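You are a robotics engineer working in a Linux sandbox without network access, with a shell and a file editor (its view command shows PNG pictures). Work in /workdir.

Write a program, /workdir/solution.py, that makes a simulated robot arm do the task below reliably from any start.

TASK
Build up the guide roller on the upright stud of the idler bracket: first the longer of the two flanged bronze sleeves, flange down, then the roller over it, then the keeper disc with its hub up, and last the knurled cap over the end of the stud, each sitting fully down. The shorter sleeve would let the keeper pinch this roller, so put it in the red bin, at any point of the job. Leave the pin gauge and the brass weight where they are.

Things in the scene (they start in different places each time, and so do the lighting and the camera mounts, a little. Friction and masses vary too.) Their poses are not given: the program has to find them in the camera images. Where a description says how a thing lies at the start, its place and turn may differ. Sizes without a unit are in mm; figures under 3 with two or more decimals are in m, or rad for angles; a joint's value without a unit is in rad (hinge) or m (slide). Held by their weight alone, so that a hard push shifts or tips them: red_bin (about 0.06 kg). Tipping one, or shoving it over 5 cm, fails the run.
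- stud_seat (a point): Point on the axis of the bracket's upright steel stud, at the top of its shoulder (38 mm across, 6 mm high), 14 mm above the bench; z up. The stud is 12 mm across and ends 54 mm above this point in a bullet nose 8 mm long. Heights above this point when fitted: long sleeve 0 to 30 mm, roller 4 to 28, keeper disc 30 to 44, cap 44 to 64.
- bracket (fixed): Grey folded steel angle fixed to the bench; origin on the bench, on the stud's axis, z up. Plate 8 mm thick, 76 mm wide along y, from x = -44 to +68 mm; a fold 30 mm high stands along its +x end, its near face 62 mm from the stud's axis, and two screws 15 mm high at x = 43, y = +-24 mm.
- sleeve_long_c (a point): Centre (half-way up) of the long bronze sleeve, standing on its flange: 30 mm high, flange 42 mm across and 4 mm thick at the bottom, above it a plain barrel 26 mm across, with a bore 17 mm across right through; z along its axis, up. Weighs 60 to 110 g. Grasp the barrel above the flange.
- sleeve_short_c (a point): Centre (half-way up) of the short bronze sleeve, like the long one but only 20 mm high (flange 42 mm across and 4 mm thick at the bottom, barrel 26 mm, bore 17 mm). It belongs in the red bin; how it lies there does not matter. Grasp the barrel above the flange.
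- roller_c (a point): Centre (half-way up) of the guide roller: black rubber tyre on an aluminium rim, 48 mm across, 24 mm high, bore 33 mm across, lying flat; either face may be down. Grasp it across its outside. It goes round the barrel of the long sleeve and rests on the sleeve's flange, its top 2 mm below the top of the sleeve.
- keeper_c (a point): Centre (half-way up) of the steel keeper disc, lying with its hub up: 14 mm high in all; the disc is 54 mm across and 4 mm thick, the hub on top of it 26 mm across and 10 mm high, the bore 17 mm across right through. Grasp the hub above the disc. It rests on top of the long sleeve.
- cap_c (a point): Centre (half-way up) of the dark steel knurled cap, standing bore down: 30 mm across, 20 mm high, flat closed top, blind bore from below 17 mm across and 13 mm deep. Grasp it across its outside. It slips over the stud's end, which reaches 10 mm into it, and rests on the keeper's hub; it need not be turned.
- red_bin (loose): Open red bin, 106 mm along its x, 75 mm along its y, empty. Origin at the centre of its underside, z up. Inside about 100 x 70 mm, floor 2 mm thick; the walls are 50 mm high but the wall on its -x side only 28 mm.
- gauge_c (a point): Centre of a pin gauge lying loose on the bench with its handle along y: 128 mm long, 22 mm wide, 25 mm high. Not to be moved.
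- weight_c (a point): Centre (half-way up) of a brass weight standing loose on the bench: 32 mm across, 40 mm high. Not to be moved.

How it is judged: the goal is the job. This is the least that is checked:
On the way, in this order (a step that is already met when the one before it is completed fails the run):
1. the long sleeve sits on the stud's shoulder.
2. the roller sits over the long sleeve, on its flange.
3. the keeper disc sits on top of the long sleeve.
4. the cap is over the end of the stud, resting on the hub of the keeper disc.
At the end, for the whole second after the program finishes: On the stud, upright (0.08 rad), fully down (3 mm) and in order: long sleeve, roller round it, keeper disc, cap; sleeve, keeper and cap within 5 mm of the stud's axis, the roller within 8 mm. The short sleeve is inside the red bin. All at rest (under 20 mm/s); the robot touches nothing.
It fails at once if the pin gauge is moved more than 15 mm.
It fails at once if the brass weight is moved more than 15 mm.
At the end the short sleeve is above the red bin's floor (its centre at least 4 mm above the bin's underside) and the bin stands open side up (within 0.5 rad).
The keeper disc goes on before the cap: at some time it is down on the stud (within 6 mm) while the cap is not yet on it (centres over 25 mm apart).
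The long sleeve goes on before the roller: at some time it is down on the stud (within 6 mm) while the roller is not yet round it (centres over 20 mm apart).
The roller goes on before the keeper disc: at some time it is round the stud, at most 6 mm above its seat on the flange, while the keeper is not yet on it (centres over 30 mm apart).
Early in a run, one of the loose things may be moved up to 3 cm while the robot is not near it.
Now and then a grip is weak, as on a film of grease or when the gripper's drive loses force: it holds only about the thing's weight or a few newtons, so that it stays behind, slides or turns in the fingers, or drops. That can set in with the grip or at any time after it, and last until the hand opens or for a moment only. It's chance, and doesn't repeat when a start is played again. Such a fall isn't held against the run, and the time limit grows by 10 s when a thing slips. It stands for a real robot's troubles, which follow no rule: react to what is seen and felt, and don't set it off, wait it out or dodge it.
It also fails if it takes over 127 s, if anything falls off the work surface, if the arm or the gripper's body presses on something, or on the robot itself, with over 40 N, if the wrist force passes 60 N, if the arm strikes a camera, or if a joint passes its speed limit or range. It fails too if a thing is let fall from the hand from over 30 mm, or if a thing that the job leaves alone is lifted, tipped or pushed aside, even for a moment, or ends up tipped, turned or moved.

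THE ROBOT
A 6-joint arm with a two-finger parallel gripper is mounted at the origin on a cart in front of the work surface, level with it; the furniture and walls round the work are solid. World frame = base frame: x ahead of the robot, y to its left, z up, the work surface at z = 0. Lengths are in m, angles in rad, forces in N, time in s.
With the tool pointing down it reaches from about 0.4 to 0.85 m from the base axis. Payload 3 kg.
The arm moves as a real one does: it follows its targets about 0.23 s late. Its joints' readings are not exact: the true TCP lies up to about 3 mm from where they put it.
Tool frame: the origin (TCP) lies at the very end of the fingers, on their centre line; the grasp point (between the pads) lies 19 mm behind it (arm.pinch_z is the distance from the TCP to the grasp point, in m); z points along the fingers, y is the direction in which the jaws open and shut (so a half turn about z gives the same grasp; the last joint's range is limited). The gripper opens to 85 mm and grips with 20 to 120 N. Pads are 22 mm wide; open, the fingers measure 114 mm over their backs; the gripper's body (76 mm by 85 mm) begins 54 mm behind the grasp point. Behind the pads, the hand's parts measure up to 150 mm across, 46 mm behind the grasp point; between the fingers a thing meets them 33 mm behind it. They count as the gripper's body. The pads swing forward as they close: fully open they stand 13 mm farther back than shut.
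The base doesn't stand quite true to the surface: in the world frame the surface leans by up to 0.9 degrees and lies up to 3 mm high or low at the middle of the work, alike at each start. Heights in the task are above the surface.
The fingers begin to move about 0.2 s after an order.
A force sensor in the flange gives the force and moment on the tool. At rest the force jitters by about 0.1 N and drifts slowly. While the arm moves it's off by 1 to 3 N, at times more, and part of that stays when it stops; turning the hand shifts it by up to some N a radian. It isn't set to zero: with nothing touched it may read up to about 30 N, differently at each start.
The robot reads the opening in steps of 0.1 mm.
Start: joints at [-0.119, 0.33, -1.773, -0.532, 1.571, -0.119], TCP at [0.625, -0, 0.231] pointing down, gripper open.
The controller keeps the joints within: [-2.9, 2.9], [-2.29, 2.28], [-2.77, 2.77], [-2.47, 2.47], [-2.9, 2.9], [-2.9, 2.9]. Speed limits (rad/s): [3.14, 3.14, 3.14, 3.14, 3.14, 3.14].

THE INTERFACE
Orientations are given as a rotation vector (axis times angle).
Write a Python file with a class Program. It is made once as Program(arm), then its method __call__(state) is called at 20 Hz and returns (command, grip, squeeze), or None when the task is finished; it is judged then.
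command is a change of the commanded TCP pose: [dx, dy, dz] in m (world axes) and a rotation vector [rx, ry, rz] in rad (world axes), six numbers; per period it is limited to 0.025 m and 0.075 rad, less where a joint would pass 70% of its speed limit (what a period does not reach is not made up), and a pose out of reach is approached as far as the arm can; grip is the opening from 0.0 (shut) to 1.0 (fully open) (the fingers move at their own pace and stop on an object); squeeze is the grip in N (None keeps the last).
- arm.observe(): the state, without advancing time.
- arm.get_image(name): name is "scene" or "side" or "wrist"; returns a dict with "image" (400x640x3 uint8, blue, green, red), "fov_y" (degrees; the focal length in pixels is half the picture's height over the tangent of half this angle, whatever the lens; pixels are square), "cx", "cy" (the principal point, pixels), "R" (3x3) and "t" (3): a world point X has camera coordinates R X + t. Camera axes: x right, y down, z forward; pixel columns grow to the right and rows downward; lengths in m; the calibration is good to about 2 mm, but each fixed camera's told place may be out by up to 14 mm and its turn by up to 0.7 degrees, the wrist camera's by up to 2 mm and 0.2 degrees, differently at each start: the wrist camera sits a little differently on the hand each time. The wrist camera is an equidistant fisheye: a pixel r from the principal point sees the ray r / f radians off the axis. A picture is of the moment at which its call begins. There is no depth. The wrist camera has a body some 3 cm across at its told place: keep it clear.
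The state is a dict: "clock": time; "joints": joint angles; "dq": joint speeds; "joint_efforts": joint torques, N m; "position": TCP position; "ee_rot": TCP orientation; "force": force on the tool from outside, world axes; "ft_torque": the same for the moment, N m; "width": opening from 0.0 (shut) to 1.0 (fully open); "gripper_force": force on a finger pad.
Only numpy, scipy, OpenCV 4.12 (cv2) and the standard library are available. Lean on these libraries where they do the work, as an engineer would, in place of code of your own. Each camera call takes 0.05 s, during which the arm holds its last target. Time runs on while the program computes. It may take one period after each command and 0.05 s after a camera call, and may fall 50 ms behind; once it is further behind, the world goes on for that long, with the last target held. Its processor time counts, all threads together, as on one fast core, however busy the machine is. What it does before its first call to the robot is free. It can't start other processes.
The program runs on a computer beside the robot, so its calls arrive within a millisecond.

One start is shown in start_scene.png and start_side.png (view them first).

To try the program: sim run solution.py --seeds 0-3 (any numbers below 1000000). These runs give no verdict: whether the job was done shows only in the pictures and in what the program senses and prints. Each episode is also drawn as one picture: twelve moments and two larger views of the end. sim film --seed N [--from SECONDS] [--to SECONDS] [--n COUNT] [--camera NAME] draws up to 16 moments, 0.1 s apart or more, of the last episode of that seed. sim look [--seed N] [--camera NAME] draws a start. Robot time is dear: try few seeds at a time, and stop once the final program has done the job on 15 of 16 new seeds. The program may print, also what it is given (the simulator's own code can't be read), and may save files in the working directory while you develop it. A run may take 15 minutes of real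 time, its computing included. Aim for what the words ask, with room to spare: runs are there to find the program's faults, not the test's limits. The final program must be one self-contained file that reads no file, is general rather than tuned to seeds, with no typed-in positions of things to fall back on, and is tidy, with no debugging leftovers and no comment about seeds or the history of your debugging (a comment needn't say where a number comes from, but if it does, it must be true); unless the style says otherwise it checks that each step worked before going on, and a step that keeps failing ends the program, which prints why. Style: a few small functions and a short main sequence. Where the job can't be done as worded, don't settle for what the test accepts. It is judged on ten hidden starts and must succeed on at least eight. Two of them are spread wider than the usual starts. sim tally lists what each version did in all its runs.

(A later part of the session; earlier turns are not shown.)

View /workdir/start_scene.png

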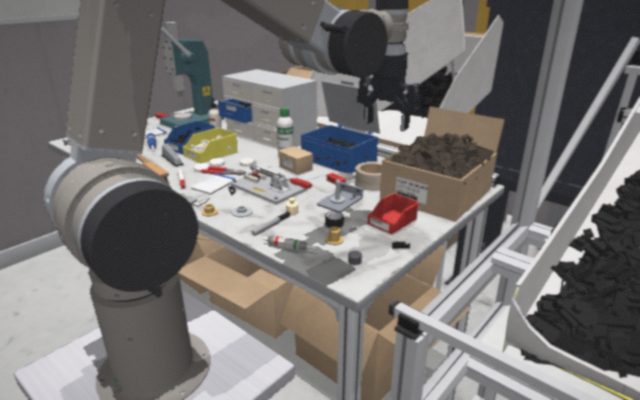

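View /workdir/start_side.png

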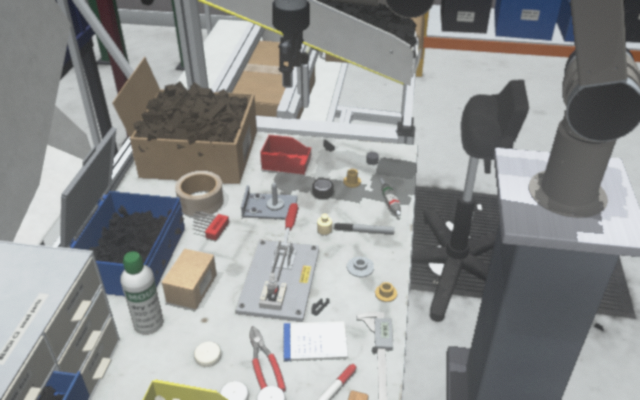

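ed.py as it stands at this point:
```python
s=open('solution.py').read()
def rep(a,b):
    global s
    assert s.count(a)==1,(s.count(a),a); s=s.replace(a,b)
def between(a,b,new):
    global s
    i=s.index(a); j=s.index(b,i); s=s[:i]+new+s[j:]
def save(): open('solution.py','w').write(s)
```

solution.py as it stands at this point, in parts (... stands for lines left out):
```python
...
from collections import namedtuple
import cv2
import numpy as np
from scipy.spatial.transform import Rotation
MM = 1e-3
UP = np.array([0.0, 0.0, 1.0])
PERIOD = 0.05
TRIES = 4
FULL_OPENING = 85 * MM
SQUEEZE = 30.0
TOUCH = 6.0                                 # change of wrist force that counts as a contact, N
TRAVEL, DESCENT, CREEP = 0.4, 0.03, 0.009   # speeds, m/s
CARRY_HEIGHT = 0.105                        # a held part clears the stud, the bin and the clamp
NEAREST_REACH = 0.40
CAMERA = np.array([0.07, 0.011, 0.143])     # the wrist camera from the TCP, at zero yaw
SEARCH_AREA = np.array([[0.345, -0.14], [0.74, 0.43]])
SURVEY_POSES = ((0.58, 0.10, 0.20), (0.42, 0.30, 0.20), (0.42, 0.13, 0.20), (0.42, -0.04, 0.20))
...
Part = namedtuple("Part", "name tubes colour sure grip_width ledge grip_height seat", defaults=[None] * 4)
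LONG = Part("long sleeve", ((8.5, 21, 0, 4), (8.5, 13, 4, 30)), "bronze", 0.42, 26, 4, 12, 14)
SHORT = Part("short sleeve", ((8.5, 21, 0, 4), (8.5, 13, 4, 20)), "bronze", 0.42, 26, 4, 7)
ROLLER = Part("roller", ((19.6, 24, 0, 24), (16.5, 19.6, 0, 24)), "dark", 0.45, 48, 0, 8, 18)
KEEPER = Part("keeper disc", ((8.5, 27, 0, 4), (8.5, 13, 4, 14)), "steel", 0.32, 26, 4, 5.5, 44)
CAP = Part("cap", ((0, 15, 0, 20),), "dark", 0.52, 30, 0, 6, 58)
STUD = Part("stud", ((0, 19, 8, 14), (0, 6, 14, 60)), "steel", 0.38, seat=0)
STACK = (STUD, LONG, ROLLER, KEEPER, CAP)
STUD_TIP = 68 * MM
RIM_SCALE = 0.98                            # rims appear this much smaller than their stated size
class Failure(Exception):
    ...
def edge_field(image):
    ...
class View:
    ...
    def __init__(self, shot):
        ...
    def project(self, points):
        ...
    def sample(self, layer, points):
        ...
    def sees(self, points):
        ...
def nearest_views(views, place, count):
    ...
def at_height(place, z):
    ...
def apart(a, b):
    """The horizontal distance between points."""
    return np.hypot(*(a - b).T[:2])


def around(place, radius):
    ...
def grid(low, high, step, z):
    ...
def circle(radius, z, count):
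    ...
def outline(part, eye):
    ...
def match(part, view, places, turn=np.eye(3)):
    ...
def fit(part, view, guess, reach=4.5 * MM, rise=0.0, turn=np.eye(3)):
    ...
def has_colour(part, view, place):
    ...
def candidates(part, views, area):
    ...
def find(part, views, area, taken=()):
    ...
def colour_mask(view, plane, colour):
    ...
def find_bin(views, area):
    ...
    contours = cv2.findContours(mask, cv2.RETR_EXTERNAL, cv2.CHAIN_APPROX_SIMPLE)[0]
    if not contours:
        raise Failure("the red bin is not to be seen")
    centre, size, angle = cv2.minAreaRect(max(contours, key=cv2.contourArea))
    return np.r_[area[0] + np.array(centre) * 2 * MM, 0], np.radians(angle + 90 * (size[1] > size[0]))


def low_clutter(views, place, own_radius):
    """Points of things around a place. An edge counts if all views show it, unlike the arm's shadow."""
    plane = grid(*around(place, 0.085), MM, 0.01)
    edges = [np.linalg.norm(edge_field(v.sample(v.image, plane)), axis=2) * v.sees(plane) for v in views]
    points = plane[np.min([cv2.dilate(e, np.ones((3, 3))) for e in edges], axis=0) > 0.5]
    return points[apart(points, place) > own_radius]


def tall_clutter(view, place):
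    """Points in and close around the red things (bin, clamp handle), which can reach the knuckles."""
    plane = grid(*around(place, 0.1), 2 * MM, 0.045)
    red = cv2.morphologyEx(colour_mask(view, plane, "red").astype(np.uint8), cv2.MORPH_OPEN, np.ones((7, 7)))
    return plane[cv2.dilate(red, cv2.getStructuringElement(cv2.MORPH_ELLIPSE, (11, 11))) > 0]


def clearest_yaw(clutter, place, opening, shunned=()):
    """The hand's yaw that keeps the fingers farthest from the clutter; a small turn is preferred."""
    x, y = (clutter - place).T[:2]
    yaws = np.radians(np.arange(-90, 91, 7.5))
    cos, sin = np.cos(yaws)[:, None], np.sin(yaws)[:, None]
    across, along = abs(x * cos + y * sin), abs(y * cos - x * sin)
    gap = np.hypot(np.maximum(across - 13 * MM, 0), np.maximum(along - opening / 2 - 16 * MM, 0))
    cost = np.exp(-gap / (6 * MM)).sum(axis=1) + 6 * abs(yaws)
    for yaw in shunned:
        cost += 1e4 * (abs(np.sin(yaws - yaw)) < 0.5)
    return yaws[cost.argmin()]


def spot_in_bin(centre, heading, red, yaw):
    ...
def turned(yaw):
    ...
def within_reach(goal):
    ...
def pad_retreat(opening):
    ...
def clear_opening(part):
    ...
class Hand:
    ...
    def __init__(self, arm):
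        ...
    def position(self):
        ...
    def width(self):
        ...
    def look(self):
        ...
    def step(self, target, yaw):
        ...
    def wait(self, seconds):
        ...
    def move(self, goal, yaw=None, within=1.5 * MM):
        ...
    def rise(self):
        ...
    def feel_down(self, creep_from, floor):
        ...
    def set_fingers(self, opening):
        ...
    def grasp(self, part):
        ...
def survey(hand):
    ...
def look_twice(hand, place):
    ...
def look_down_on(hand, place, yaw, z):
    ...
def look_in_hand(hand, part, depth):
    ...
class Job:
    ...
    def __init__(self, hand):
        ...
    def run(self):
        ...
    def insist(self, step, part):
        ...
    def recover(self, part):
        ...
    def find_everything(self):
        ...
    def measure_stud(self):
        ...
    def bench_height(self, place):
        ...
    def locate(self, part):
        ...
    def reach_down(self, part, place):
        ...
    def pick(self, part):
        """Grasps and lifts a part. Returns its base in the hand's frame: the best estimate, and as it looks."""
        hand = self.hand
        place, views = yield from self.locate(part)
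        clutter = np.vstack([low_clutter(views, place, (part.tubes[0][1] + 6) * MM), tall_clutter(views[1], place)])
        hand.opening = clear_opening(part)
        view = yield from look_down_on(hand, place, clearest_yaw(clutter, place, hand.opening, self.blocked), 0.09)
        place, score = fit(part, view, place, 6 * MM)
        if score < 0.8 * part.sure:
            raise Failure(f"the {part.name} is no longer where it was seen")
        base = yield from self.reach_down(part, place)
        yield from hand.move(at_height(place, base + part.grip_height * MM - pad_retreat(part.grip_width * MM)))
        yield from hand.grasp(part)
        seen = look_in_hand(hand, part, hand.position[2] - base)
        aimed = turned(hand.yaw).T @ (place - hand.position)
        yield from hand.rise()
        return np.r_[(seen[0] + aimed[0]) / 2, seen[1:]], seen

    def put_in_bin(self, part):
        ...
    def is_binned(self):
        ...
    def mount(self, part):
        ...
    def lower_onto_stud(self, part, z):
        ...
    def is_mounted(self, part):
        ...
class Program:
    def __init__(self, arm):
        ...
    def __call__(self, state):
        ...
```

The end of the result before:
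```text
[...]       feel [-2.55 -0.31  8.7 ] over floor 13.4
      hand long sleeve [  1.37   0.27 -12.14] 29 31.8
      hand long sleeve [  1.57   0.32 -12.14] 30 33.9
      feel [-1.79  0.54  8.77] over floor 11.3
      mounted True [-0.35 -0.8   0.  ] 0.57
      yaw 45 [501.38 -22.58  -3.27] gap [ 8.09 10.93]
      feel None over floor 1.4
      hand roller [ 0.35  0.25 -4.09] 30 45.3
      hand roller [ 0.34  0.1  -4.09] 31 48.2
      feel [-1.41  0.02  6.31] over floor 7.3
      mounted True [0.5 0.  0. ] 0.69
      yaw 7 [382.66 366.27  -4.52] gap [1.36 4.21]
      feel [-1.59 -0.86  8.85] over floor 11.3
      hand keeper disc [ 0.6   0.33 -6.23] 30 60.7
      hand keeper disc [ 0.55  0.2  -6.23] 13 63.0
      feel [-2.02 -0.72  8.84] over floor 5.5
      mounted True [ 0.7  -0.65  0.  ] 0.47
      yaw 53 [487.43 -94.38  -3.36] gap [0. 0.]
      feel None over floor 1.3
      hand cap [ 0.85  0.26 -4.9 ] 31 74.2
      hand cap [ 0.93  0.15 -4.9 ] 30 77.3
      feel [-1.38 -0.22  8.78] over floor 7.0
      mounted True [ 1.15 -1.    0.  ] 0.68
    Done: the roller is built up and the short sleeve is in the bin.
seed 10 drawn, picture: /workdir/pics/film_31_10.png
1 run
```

```bash
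cd /workdir; cat > t7.py <<'E'
from solution import *; import pickle,sys
tiles=[]
for k in sys.argv[1:]:
    S,L=pickle.load(open('d/r%03d.pkl'%int(k),'rb'))
    z=[c['st']['position'][2] for c in S]; w=[c['st']['width'] for c in S]
    for i in range(5,len(S)-3):
        if w[i+1]>.95 and .14<z[i]<.165 and .12<z[i+1]<.145 and z[i+3]<.02:
            V=[View(c) for c in S[i:i+2]]; g=S[i+3]['st']['position']
            best=max(((p,)+fit(p,V[1],at_height(g,-.003),6*MM) for p in (SHORT,LONG,ROLLER,KEEPER,CAP) if abs(p.grip_width-2-S[i+3]['st']['width']*85)<1.9),key=lambda f:f[2])
            part,place,_=best
            lo=low_clutter(V,place,(part.tubes[0][1]+6)*MM); ta=tall_clutter(V[1],place); op=clear_opening(part)
            yaw=clearest_yaw(np.vstack([lo,ta]),place,op)
            pl=grid(*around(place,.09),.6*MM,.01); im=V[1].sample(V[1].image,pl); px=lambda P:np.round((P[:,:2]-pl[0,0,:2])/.6/MM).astype(int)
            for q in px(lo): cv2.circle(im,tuple(q),0,(255,0,0))
            for q in px(ta): cv2.circle(im,tuple(q),0,(255,0,255))
            for s in (-1,1):
                P=place+np.array([[-.011,s*op/2,0],[.011,s*op/2,0],[.011,s*(op/2+.0145),0],[-.011,s*(op/2+.0145),0]])@turned(yaw).T
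                cv2.polylines(im,[px(P)],True,(0,200,0),2)
            tiles.append(im[:300,:300])
while len(tiles)%6: tiles.append(0*tiles[0])
cv2.imwrite('m.png',np.vstack([np.hstack(tiles[i:i+6]) for i in range(0,len(tiles),6)]))
E
python3 t7.py 19 20 21 1 13 14 15
```

View /workdir/m.png

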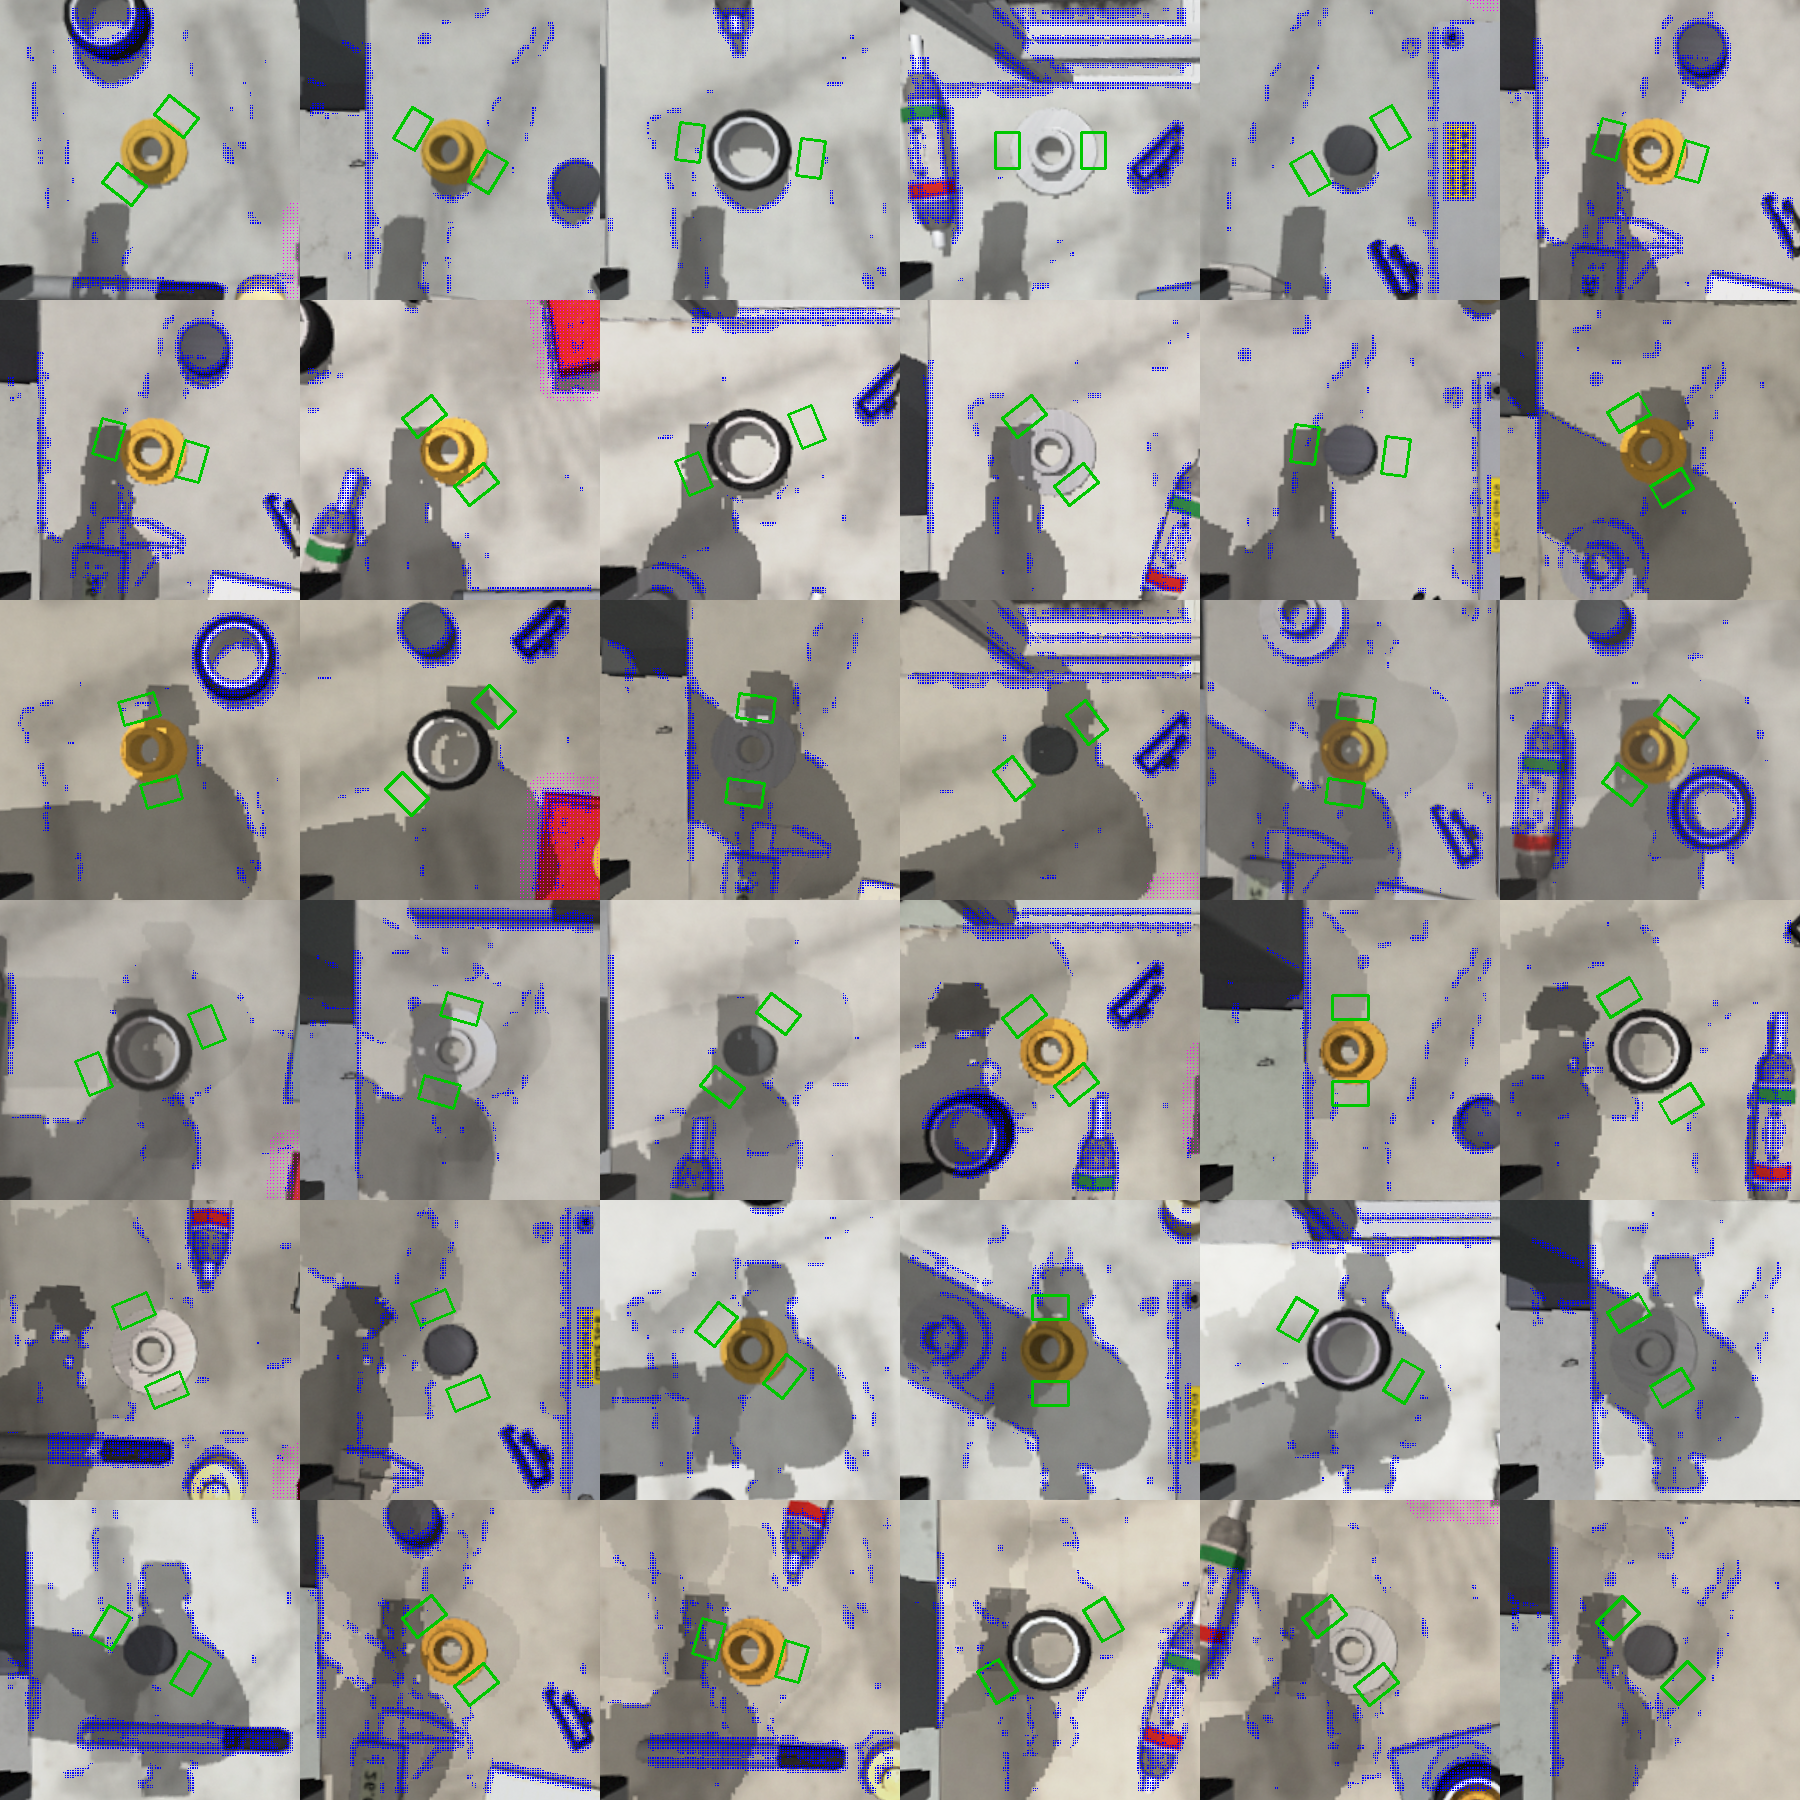

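```bash
cd /workdir; python3 - <<'E'
from ed import *
between("def low_clutter","def tall_clutter",'''def low_clutter(views, earlier, place, own_radius):
    """Points of things around a place, as shown by edges.

    An edge counts if all the views show it, unlike the arm's moving shadow, and it counts fivefold
    if the earlier views do too.
    """
    plane = grid(*around(place, 0.085), MM, 0.01)

    def edges(view, slack):
        strength = np.linalg.norm(edge_field(view.sample(view.image, plane)), axis=2)
        return cv2.dilate(strength, np.ones((slack, slack))) > 0.5

    shown = np.all([edges(v, 3) & v.sees(plane) for v in views], axis=0)
    shown &= (cv2.blur(shown.astype(np.float32), (9, 9)) > 0.3) & (apart(plane, place) > own_radius)
    lasting = np.all([shown] + [edges(v, 7) for v in earlier], axis=0)
    return np.repeat(plane[shown], 1 + 4 * lasting[shown], axis=0)


''')
rep("return np.hypot(*(a - b).T[:2])","return np.linalg.norm((a - b)[..., :2], axis=-1)")
rep('''        clutter = np.vstack([low_clutter(views, place, (part.tubes[0][1] + 6) * MM), tall_clutter(views[1], place)])
''','''        low = low_clutter(views, nearest_views(self.overview, place, 2), place, (part.tubes[0][1] + 6) * MM)
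        clutter = np.vstack([low, np.repeat(tall_clutter(views[1], place), 8, axis=0)])
''')
rep("+ 6 * abs(yaws)","+ 10 * abs(yaws)"); rep("1e4 *","1e5 *")
save()
E
sed -i 's/lo=low_clutter(V,place,/lo=low_clutter(V,nearest_views([View(c) for c in S[:5]],place,2),place,/; s/np.vstack(\[lo,ta\])/np.vstack([lo]+[ta]*8)/; s/for q in px(lo): cv2.circle(im,tuple(q),0,(255,0,0))/for q,n in zip(*np.unique(px(lo),axis=0,return_counts=True)): cv2.circle(im,tuple(q),0,(255,0,0) if n>1 else (0,255,255))/' t7.py; python3 t7.py 19 20 21 1 13 14 15
```

View /workdir/m.png

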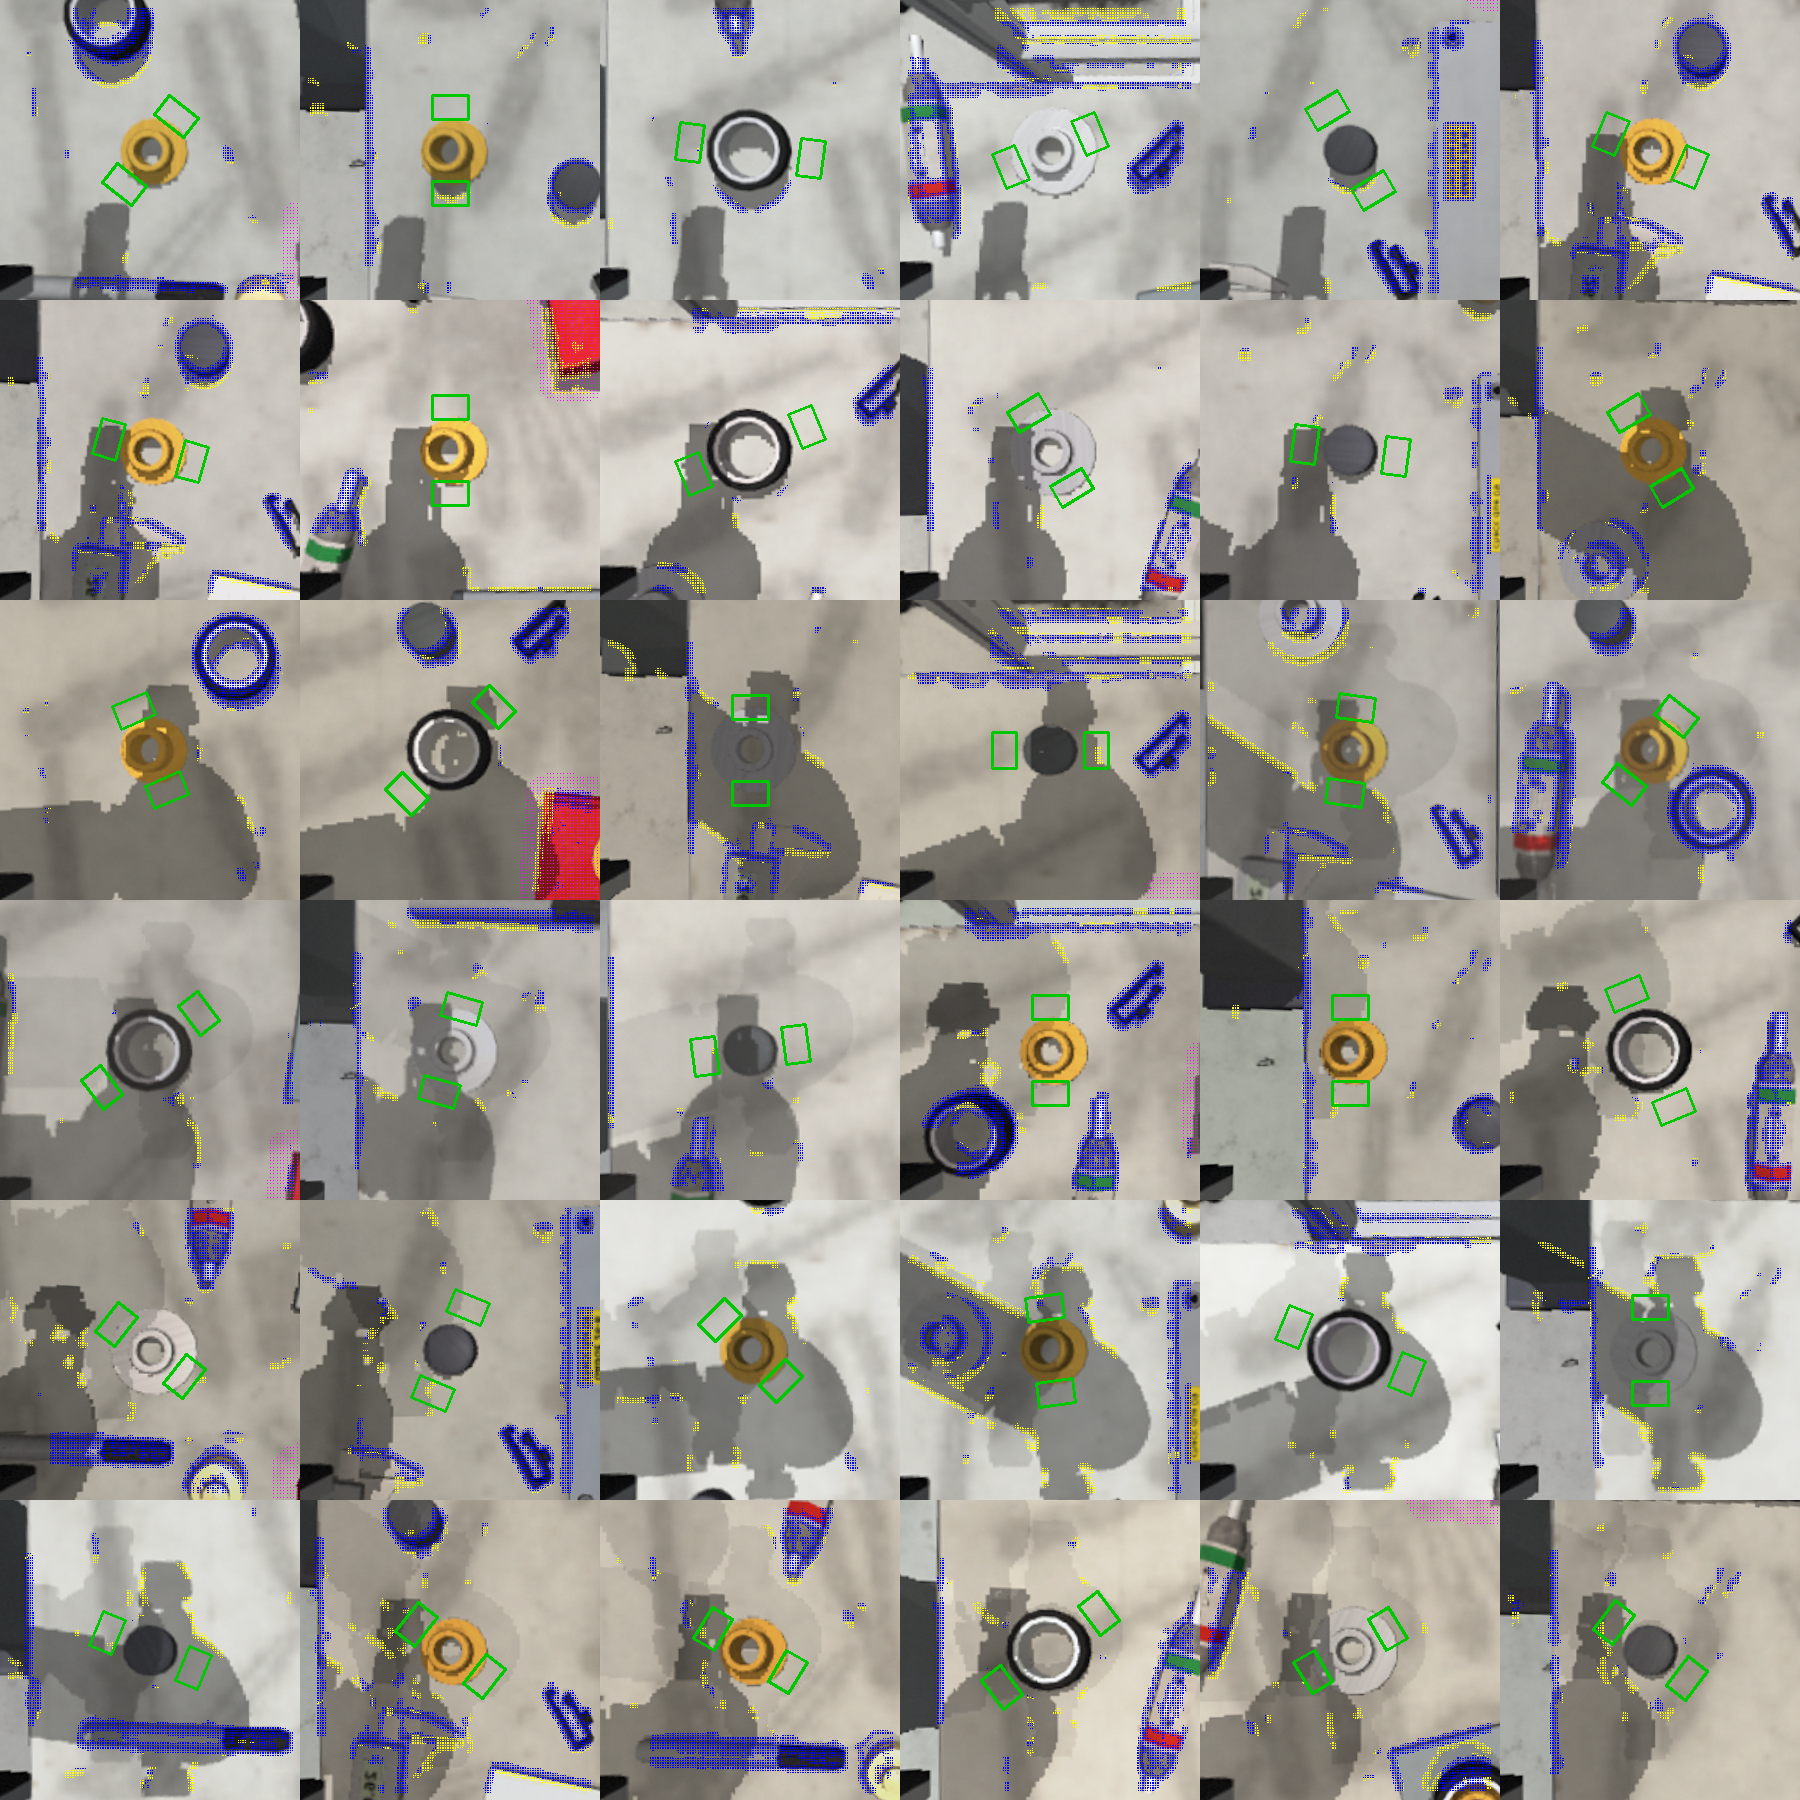

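```bash
cd /workdir; cat > inj.py <<'E'

_P2 = Program
_lih = look_in_hand; _n = [0]
def look_in_hand(h, p, d):
    if p is KEEPER:
        _n[0] += 1
        if _n[0] == 2: raise Failure('INJECTED tilt')
    return _lih(h, p, d)
class Program(_P2):
    done = set(); left = 0
    def __call__(s, st):
        r = super().__call__(st)
        h = s.hand
        if r is not None and h.held and h.held is not SHORT and h.held.name not in s.done:
            job = s.steps.gi_frame.f_locals['self']
            if apart(st['position'], job.stud) < .006 and st['position'][2] < 0.097:
                s.done.add(h.held.name); s.left = 2; print('INJECT', h.held.name, st['clock'], st['position'] * 1e3)
        if s.left and r is not None:
            s.left -= 1; r = (r[0], st['width'] + 0.06, r[2])
        return r
E
cat solution.py hook.py inj.py > devi.py; sim run devi.py --seeds 40
```

```text
seed 40: ran (88.49 s, 1.74 s of it while the program computed)
  peaks (forces smoothed over 0.04 s; joint_speed as a share of its limit): {'wrist_N': 15.12, 'joint_speed': 0.51}
  printed:
    d/r022.pkl
      yaw -15 [557.6  121.44   0.  ] gap [0.   4.63]
      feel [-1.14  0.25  6.53] over floor 9.9
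      hand short sleeve [ 1.9   0.25 -7.31] 29 12.8
      bin [647.  71.   0.] [0. 0. 0.] -90
      feel None over floor 1.0
      yaw 0 [649.25 -88.28  -2.09] gap [1000. 1000.]
      yaw 7 [417.64 -55.76  -2.09] gap [12.85 14.67]
      feel [-0.89  1.02 10.1 ] over floor 10.5
      hand long sleeve [  1.55   0.2  -12.12] 30 29.0
      hand long sleeve [  1.72   0.29 -12.12] 30 31.0
    INJECT long sleeve 31.3167 [649.63 -85.55  96.43]
    At 32 s the long sleeve slipped out of the fingers.
      mounted True [-1.65 -2.    0.  ] 0.59
      yaw 22 [504.3    7.01  -2.94] gap [6.09 8.16]
      feel None over floor 1.2
      hand roller [ 0.86  0.34 -4.15] 31 39.1
      hand roller [ 0.79  0.3  -4.15] 31 40.9
    INJECT roller 41.275 [651.18 -85.68  95.48]
    At 42 s the roller slipped out of the fingers.
      mounted True [2.15 0.3  0.  ] 0.73
      yaw 30 [453.4  357.97  -2.52] gap [11.18 11.81]
      feel [-0.54 -1.44  6.94] over floor 10.4
      hand keeper disc [ 0.87  0.35 -6.18] 29 51.5
    At 54 s INJECTED tilt.
      feel [-1.57 -0.36  6.16] over floor 3.0
      yaw 38 [452.54 358.88  -4.15] gap [4.33 6.34]
      feel [-2.52 -0.49 10.71] over floor 11.9
      hand keeper disc [ 1.64  0.49 -5.87] 29 70.2
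      hand keeper disc [ 1.92  0.3  -5.87] 29 73.1
    INJECT keeper disc 73.4417 [650.43 -85.77  95.74]
    At 74 s the keeper disc slipped out of the fingers.
      mounted True [ 1.8 -0.8  0. ] 0.48
      yaw -15 [387.97 327.99  -4.08] gap [0. 0.]
      feel None over floor 1.4
      hand cap [ 1.87  0.39 -4.93] 31 82.3
      hand cap [ 1.75  0.34 -4.93] 30 85.1
    INJECT cap 85.4917 [650.   -85.65  95.44]
    At 86 s the cap slipped out of the fingers.
      mounted True [-0.5  0.   0. ] 0.67
    Done: the roller is built up and the short sleeve is in the bin.
seed 40 drawn, picture: /workdir/pics/film_32_40.png
1 run
```

```bash
cd /workdir; sed -n '1,/^# -* motion/p' solution.py; awk 'length>120' solution.py; wc -l solution.py; python3 -m pyflakes solution.py
```

```text
"""Builds the guide roller on the idler bracket's stud and bins the spare short sleeve.

Things are found by matching their known outlines to edges in the wrist camera's pictures.
The motions are generators that yield one command per control period.
"""
from collections import namedtuple

import cv2
import numpy as np
from scipy.spatial.transform import Rotation

MM = 1e-3
UP = np.array([0.0, 0.0, 1.0])
PERIOD = 0.05
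TRIES = 4

FULL_OPENING = 85 * MM
SQUEEZE = 30.0
TOUCH = 6.0                                 # change of wrist force that counts as a contact, N
TRAVEL, DESCENT, CREEP = 0.4, 0.03, 0.009   # speeds, m/s
CARRY_HEIGHT = 0.105                        # a held part clears the stud, the bin and the clamp
NEAREST_REACH = 0.40
CAMERA = np.array([0.07, 0.011, 0.143])     # the wrist camera from the TCP, at zero yaw
SEARCH_AREA = np.array([[0.345, -0.14], [0.74, 0.43]])
SURVEY_POSES = ((0.58, 0.10, 0.20), (0.42, 0.30, 0.20), (0.42, 0.13, 0.20), (0.42, -0.04, 0.20))

# A turned part, sizes in mm.
#   tubes: its shape, as (bore radius, outer radius, bottom, top)
#   sure: the least outline match that counts as having seen it
#   ledge: the height of the flange on which the fingertips can feel its level, 0 if it has none
#   grip_height: the fingertips' height over its base when it is held
#   seat: the height of its base over the bench when it is fitted
Part = namedtuple("Part", "name tubes colour sure grip_width ledge grip_height seat", defaults=[None] * 4)
LONG = Part("long sleeve", ((8.5, 21, 0, 4), (8.5, 13, 4, 30)), "bronze", 0.42, 26, 4, 12, 14)
SHORT = Part("short sleeve", ((8.5, 21, 0, 4), (8.5, 13, 4, 20)), "bronze", 0.42, 26, 4, 7)
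ROLLER = Part("roller", ((19.6, 24, 0, 24), (16.5, 19.6, 0, 24)), "dark", 0.45, 48, 0, 8, 18)
KEEPER = Part("keeper disc", ((8.5, 27, 0, 4), (8.5, 13, 4, 14)), "steel", 0.32, 26, 4, 5.5, 44)
CAP = Part("cap", ((0, 15, 0, 20),), "dark", 0.52, 30, 0, 6, 58)
STUD = Part("stud", ((0, 19, 8, 14), (0, 6, 14, 60)), "steel", 0.38, seat=0)
STACK = (STUD, LONG, ROLLER, KEEPER, CAP)
STUD_TIP = 68 * MM
RIM_SCALE = 0.98                            # rims appear this much smaller than their stated size


class Failure(Exception):
    """A step did not work."""


# ---------------------------------------------------------------- vision

def edge_field(image):
    """Edges as a doubled-angle vector field, about 1 long on any clear edge."""
    smooth = cv2.GaussianBlur(image.astype(np.float32), (0, 0), 0.7)
    gx, gy = (cv2.Sobel(smooth, -1, *d, scale=1 / 8) for d in ((1, 0), (0, 1)))
    mean = np.full((1, 3), 1 / 3, np.float32)
    a, b = cv2.transform(gx * gx - gy * gy, mean), cv2.transform(2 * gx * gy, mean)
    strength = np.sqrt(cv2.magnitude(a, b)) + 1e-6
    faint = 0.02 * (cv2.blur(cv2.transform(smooth, mean), (9, 9)) + 25)
    scale = 1 / (strength * (cv2.dilate(strength, np.ones((3, 3))) + faint))
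    return cv2.merge([a * scale, b * scale])


class View:
    """A picture from the wrist camera with its fisheye geometry."""

    def __init__(self, shot):
        self.image, self.R, self.t = shot["image"], np.array(shot["R"]), np.array(shot["t"])
        self.focal = self.image.shape[0] / 2 / np.tan(np.radians(shot["fov_y"]) / 2)
        self.centre = np.array([shot["cx"], shot["cy"]])
        self.eye = -self.R.T @ self.t
        self.edges = edge_field(self.image)

    def project(self, points):
        q = (points.reshape(-1, 3) @ self.R.T + self.t).astype(np.float32)
        r = np.sqrt(q[:, 0] ** 2 + q[:, 1] ** 2) + 1e-9
        pixels = q[:, :2] * (self.focal * np.arctan2(r, q[:, 2]) / r)[:, None] + self.centre
        return pixels.reshape(*points.shape[:-1], 2)

    def sample(self, layer, points):
        """Values of an image layer at a 2-D array of world points; zero outside the picture."""
        return cv2.remap(layer, self.project(points).astype(np.float32), None, cv2.INTER_LINEAR)

    def sees(self, points):
        """Whether points lie in the part of the picture that the open hand leaves clear."""
        u, v = np.moveaxis(self.project(points), -1, 0)
        return (u > 20) & (u < 620) & (v > 15) & (v < np.where(abs(u - 345) < 65, 295, 235))


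def nearest_views(views, place, count):
    clear = [v for v in views if v.sees(place)]
    return sorted(clear, key=lambda v: np.linalg.norm(v.eye - place))[:count]


def at_height(place, z):
    return np.r_[place[:2], z]


def apart(a, b):
    """The horizontal distance between points."""
    return np.linalg.norm((a - b)[..., :2], axis=-1)


def around(place, radius):
    return np.array([place[:2] - radius, place[:2] + radius])


def grid(low, high, step, z):
    x, y = np.meshgrid(np.arange(low[0], high[0], step), np.arange(low[1], high[1], step))
    return np.dstack([x, y, np.full_like(x, z)])


def circle(radius, z, count):
    a = np.linspace(0, 2 * np.pi, count, endpoint=False)
    return np.c_[radius * np.cos(a), radius * np.sin(a), np.full(count, z)]


def outline(part, eye):
    """Points and tangents of a part's rims and flanks as seen from eye, in the part's frame."""
    eye, points, tangents = eye / MM, [], []
    ends = part.tubes[0][2], part.tubes[-1][3]
    bearing, distance = np.arctan2(eye[1], eye[0]), np.hypot(eye[0], eye[1])
    for bore, outer, z0, z1 in part.tubes:
        for r, z in [(outer, z0), (outer, z1)] + [(bore, z) for z in (z0, z1) if bore and z in ends]:
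            points.append(circle(r, z, int(2.5 * r) + 8))
            tangents.append(np.cross(UP, points[-1]) / r)
        if distance > 2 * outer:
            z = np.arange(z0 + 1, z1, 2.0)
            for a in bearing + np.array([-1, 1]) * np.arccos(outer / distance):
                points.append(np.outer(z, UP) + [outer * np.cos(a), outer * np.sin(a), 0])
                tangents.append(np.tile(UP, (len(z), 1)))
    points, tangents = np.vstack(points), np.vstack(tangents)
    sight = (eye - points) / np.linalg.norm(eye - points, axis=1, keepdims=True)
    path = points[:, None] + sight[:, None] * np.arange(1.0, 60, 1.5)[:, None]
    r, z = np.hypot(path[..., 0], path[..., 1]), path[..., 2]
    hidden = np.zeros(len(points), bool)
    for bore, outer, z0, z1 in part.tubes:
        hidden |= ((r >= bore * 1.01) & (r < outer * 0.99) & (z > z0) & (z < z1)).any(axis=1)
    return points[~hidden] * [RIM_SCALE, RIM_SCALE, 1] * MM, tangents[~hidden]


def match(part, view, places, turn=np.eye(3)):
    """How well (0 to 1) the part's outline lies on the view's edges at each of some close places."""
    middle = places.mean(axis=0)
    points, tangents = (a @ turn.T for a in outline(part, turn.T @ (view.eye - middle)))
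    d = view.project(middle + points + 0.2 * MM * tangents) - view.project(middle + points)
    angle = 2 * np.arctan2(d[:, 0], -d[:, 1])
    expected = np.c_[np.cos(angle), np.sin(angle)].ravel() / len(points)
    return view.sample(view.edges, places[:, None] + points).reshape(len(places), -1) @ expected


def fit(part, view, guess, reach=4.5 * MM, rise=0.0, turn=np.eye(3)):
    """The part's base point, within reach of guess and within rise of its height, and its match."""
    place = np.array(guess, float)
    axes = np.array([[1, 0, 0], [0, 1, 0], (view.eye - place) / (view.eye - place)[2]])
    for span, step, climb in ((reach, 1.5 * MM, rise), (MM, 0.5 * MM, rise / 3), (0.3 * MM, 0.15 * MM, rise / 9)):
        offsets = np.arange(-span, span + step / 2, step)
        heights = np.linspace(-climb, climb, 5 if rise else 1)
        places = place + np.stack(np.meshgrid(offsets, offsets, heights), -1).reshape(-1, 3) @ axes
        scores = match(part, view, places, turn)
        place = places[scores.argmax()]
    return place, scores.max()


def has_colour(part, view, place):
    """Whether the part's top face, if it stood at place, would show its colour."""
    bore, radius, _, top = part.tubes[0]
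    face, around = (np.median(view.sample(view.image, place + circle(r, z, 24)[None] * MM)[0], axis=0) + 1
                    for r, z in (((bore + 2 * radius) / 3, top), (radius + 15, 0)))
    if part.colour == "bronze":
        return face[2] > 1.4 * face[0] and face[1] > 0.55 * face[2]
    neutral = face.max() < 1.25 * face.min()
    brightness = face.mean() / around.mean()
    return neutral and (brightness < 0.9 if part.colour == "dark" else brightness > 0.5)


def candidates(part, views, area):
    """Places in an area where a rim like the part's shows, the clearest first."""
    top = part.tubes[0][3]
    radii = {r * RIM_SCALE for tube in part.tubes if tube[3] == top for r in tube[:2] if r > 10}
    plane = grid(area[0] - 0.03, area[1] + 0.03, 1.5 * MM, top * MM)
    u, v = np.meshgrid(*[np.arange(-20, 21) * 1.5] * 2)
    ring = sum(np.exp(-((np.hypot(u, v) - r) / 1.5) ** 2 + 2j * np.arctan2(v, u)) for r in radii)
    votes = 0
    for view in views:
        a, b = cv2.split(edge_field(view.sample(view.image, plane)))
        votes = np.maximum(votes, (cv2.filter2D(a, -1, ring.real) + cv2.filter2D(b, -1, ring.imag)) * view.sees(plane))
    peaks = (votes == cv2.dilate(votes, np.ones((15, 15)))) & (votes > 0.1 * abs(ring).sum())
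    return [at_height(p, 0) for p in plane[peaks][np.argsort(-votes[peaks])]]


def find(part, views, area, taken=()):
    """The base point of the part standing upright in an area, away from the taken places, or None."""
    twin, found = {LONG: SHORT, SHORT: LONG}.get(part), []
    for guess in candidates(part, views, area)[:16]:
        near = nearest_views(views, guess, 3 if twin else 2)
        if any(apart(guess, p) < 0.03 for p in taken) or not any(has_colour(part, v, guess) for v in near):
            continue
        places, scores = zip(*(fit(part, view, guess, rise=8 * MM) for view in near))
        if twin and sum(fit(twin, view, guess, rise=8 * MM)[1] for view in near) > sum(scores):
            continue
        # A loose part may have been moved between two views, so one good view of it is enough.
        found.append((np.mean(scores) if part is STUD else max(scores), places[np.argmax(scores)]))
    score, place = max(found, key=lambda f: f[0], default=(0, None))
    return place if score > part.sure else None


def colour_mask(view, plane, colour):
    b, g, r = cv2.split(view.sample(view.image, plane).astype(np.float32))
    red = (r > 1.5 * g) & (r > 1.5 * b) & (r > 30)
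    return view.sees(plane) & (red if colour == "red" else (r > 1.4 * b) & (g > 1.2 * b) & ~red)


def find_bin(views, area):
    """The centre of the red bin and the direction of its long side."""
    plane = grid(*area, 2 * MM, 0.04)
    red, seen = sum(colour_mask(v, plane, "red") for v in views), sum(v.sees(plane) for v in views)
    mask = cv2.morphologyEx((red > 0.7 * seen).astype(np.uint8), cv2.MORPH_CLOSE, np.ones((3, 3)))
    mask = cv2.morphologyEx(mask, cv2.MORPH_OPEN, cv2.getStructuringElement(cv2.MORPH_ELLIPSE, (21, 21)))
    contours = cv2.findContours(mask, cv2.RETR_EXTERNAL, cv2.CHAIN_APPROX_SIMPLE)[0]
    if not contours:
        raise Failure("the red bin is not to be seen")
    centre, size, angle = cv2.minAreaRect(max(contours, key=cv2.contourArea))
    return np.r_[area[0] + np.array(centre) * 2 * MM, 0], np.radians(angle + 90 * (size[1] > size[0]))


def low_clutter(views, earlier, place, own_radius):
    """Points of things around a place, as shown by edges.

    An edge counts if all the views show it, unlike the arm's moving shadow, and it counts fivefold
    if the earlier views do too.
    """
    plane = grid(*around(place, 0.085), MM, 0.01)

    def edges(view, slack):
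        strength = np.linalg.norm(edge_field(view.sample(view.image, plane)), axis=2)
        return cv2.dilate(strength, np.ones((slack, slack))) > 0.5

    shown = np.all([edges(v, 3) & v.sees(plane) for v in views], axis=0)
    shown &= (cv2.blur(shown.astype(np.float32), (9, 9)) > 0.3) & (apart(plane, place) > own_radius)
    lasting = np.all([shown] + [edges(v, 7) for v in earlier], axis=0)
    return np.repeat(plane[shown], 1 + 4 * lasting[shown], axis=0)


def tall_clutter(view, place):
    """Points in and close around the red things (bin, clamp handle), which can reach the knuckles."""
    plane = grid(*around(place, 0.1), 2 * MM, 0.045)
    red = cv2.morphologyEx(colour_mask(view, plane, "red").astype(np.uint8), cv2.MORPH_OPEN, np.ones((7, 7)))
    return plane[cv2.dilate(red, cv2.getStructuringElement(cv2.MORPH_ELLIPSE, (11, 11))) > 0]


def clearest_yaw(clutter, place, opening, shunned=()):
    """The hand's yaw that keeps the fingers farthest from the clutter; a small turn is preferred."""
    x, y = (clutter - place).T[:2]
    yaws = np.radians(np.arange(-90, 91, 7.5))
    cos, sin = np.cos(yaws)[:, None], np.sin(yaws)[:, None]
    across, along = abs(x * cos + y * sin), abs(y * cos - x * sin)
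    gap = np.hypot(np.maximum(across - 13 * MM, 0), np.maximum(along - opening / 2 - 16 * MM, 0))
    cost = np.exp(-gap / (6 * MM)).sum(axis=1) + 10 * abs(yaws)
    for yaw in shunned:
        cost += 1e5 * (abs(np.sin(yaws - yaw)) < 0.5)
    return yaws[cost.argmin()]


def spot_in_bin(centre, heading, red, yaw):
    """Where to set a part down in the bin, and with what yaw, given the present one.

    As a rule in the middle, with the jaws along the bin. If something red crosses its wall and may
    overhang it, as the clamp's handle can, then at the other end, with the jaws across the bin.
    """
    along, across, _ = ((red - centre) @ turned(heading)).T
    crossing = (abs(along) < 0.06) & (abs(across) > 0.055) & (abs(across) < 0.07)
    if crossing.sum() > 30:
        centre = centre - np.copysign(0.021, along[crossing].mean()) * turned(heading)[:, 0]
        yaw = 0.0
    else:
        heading += np.pi / 2
    return centre, yaw + (heading - yaw + np.pi / 2) % np.pi - np.pi / 2


# ---------------------------------------------------------------- motion
641 solution.py
```

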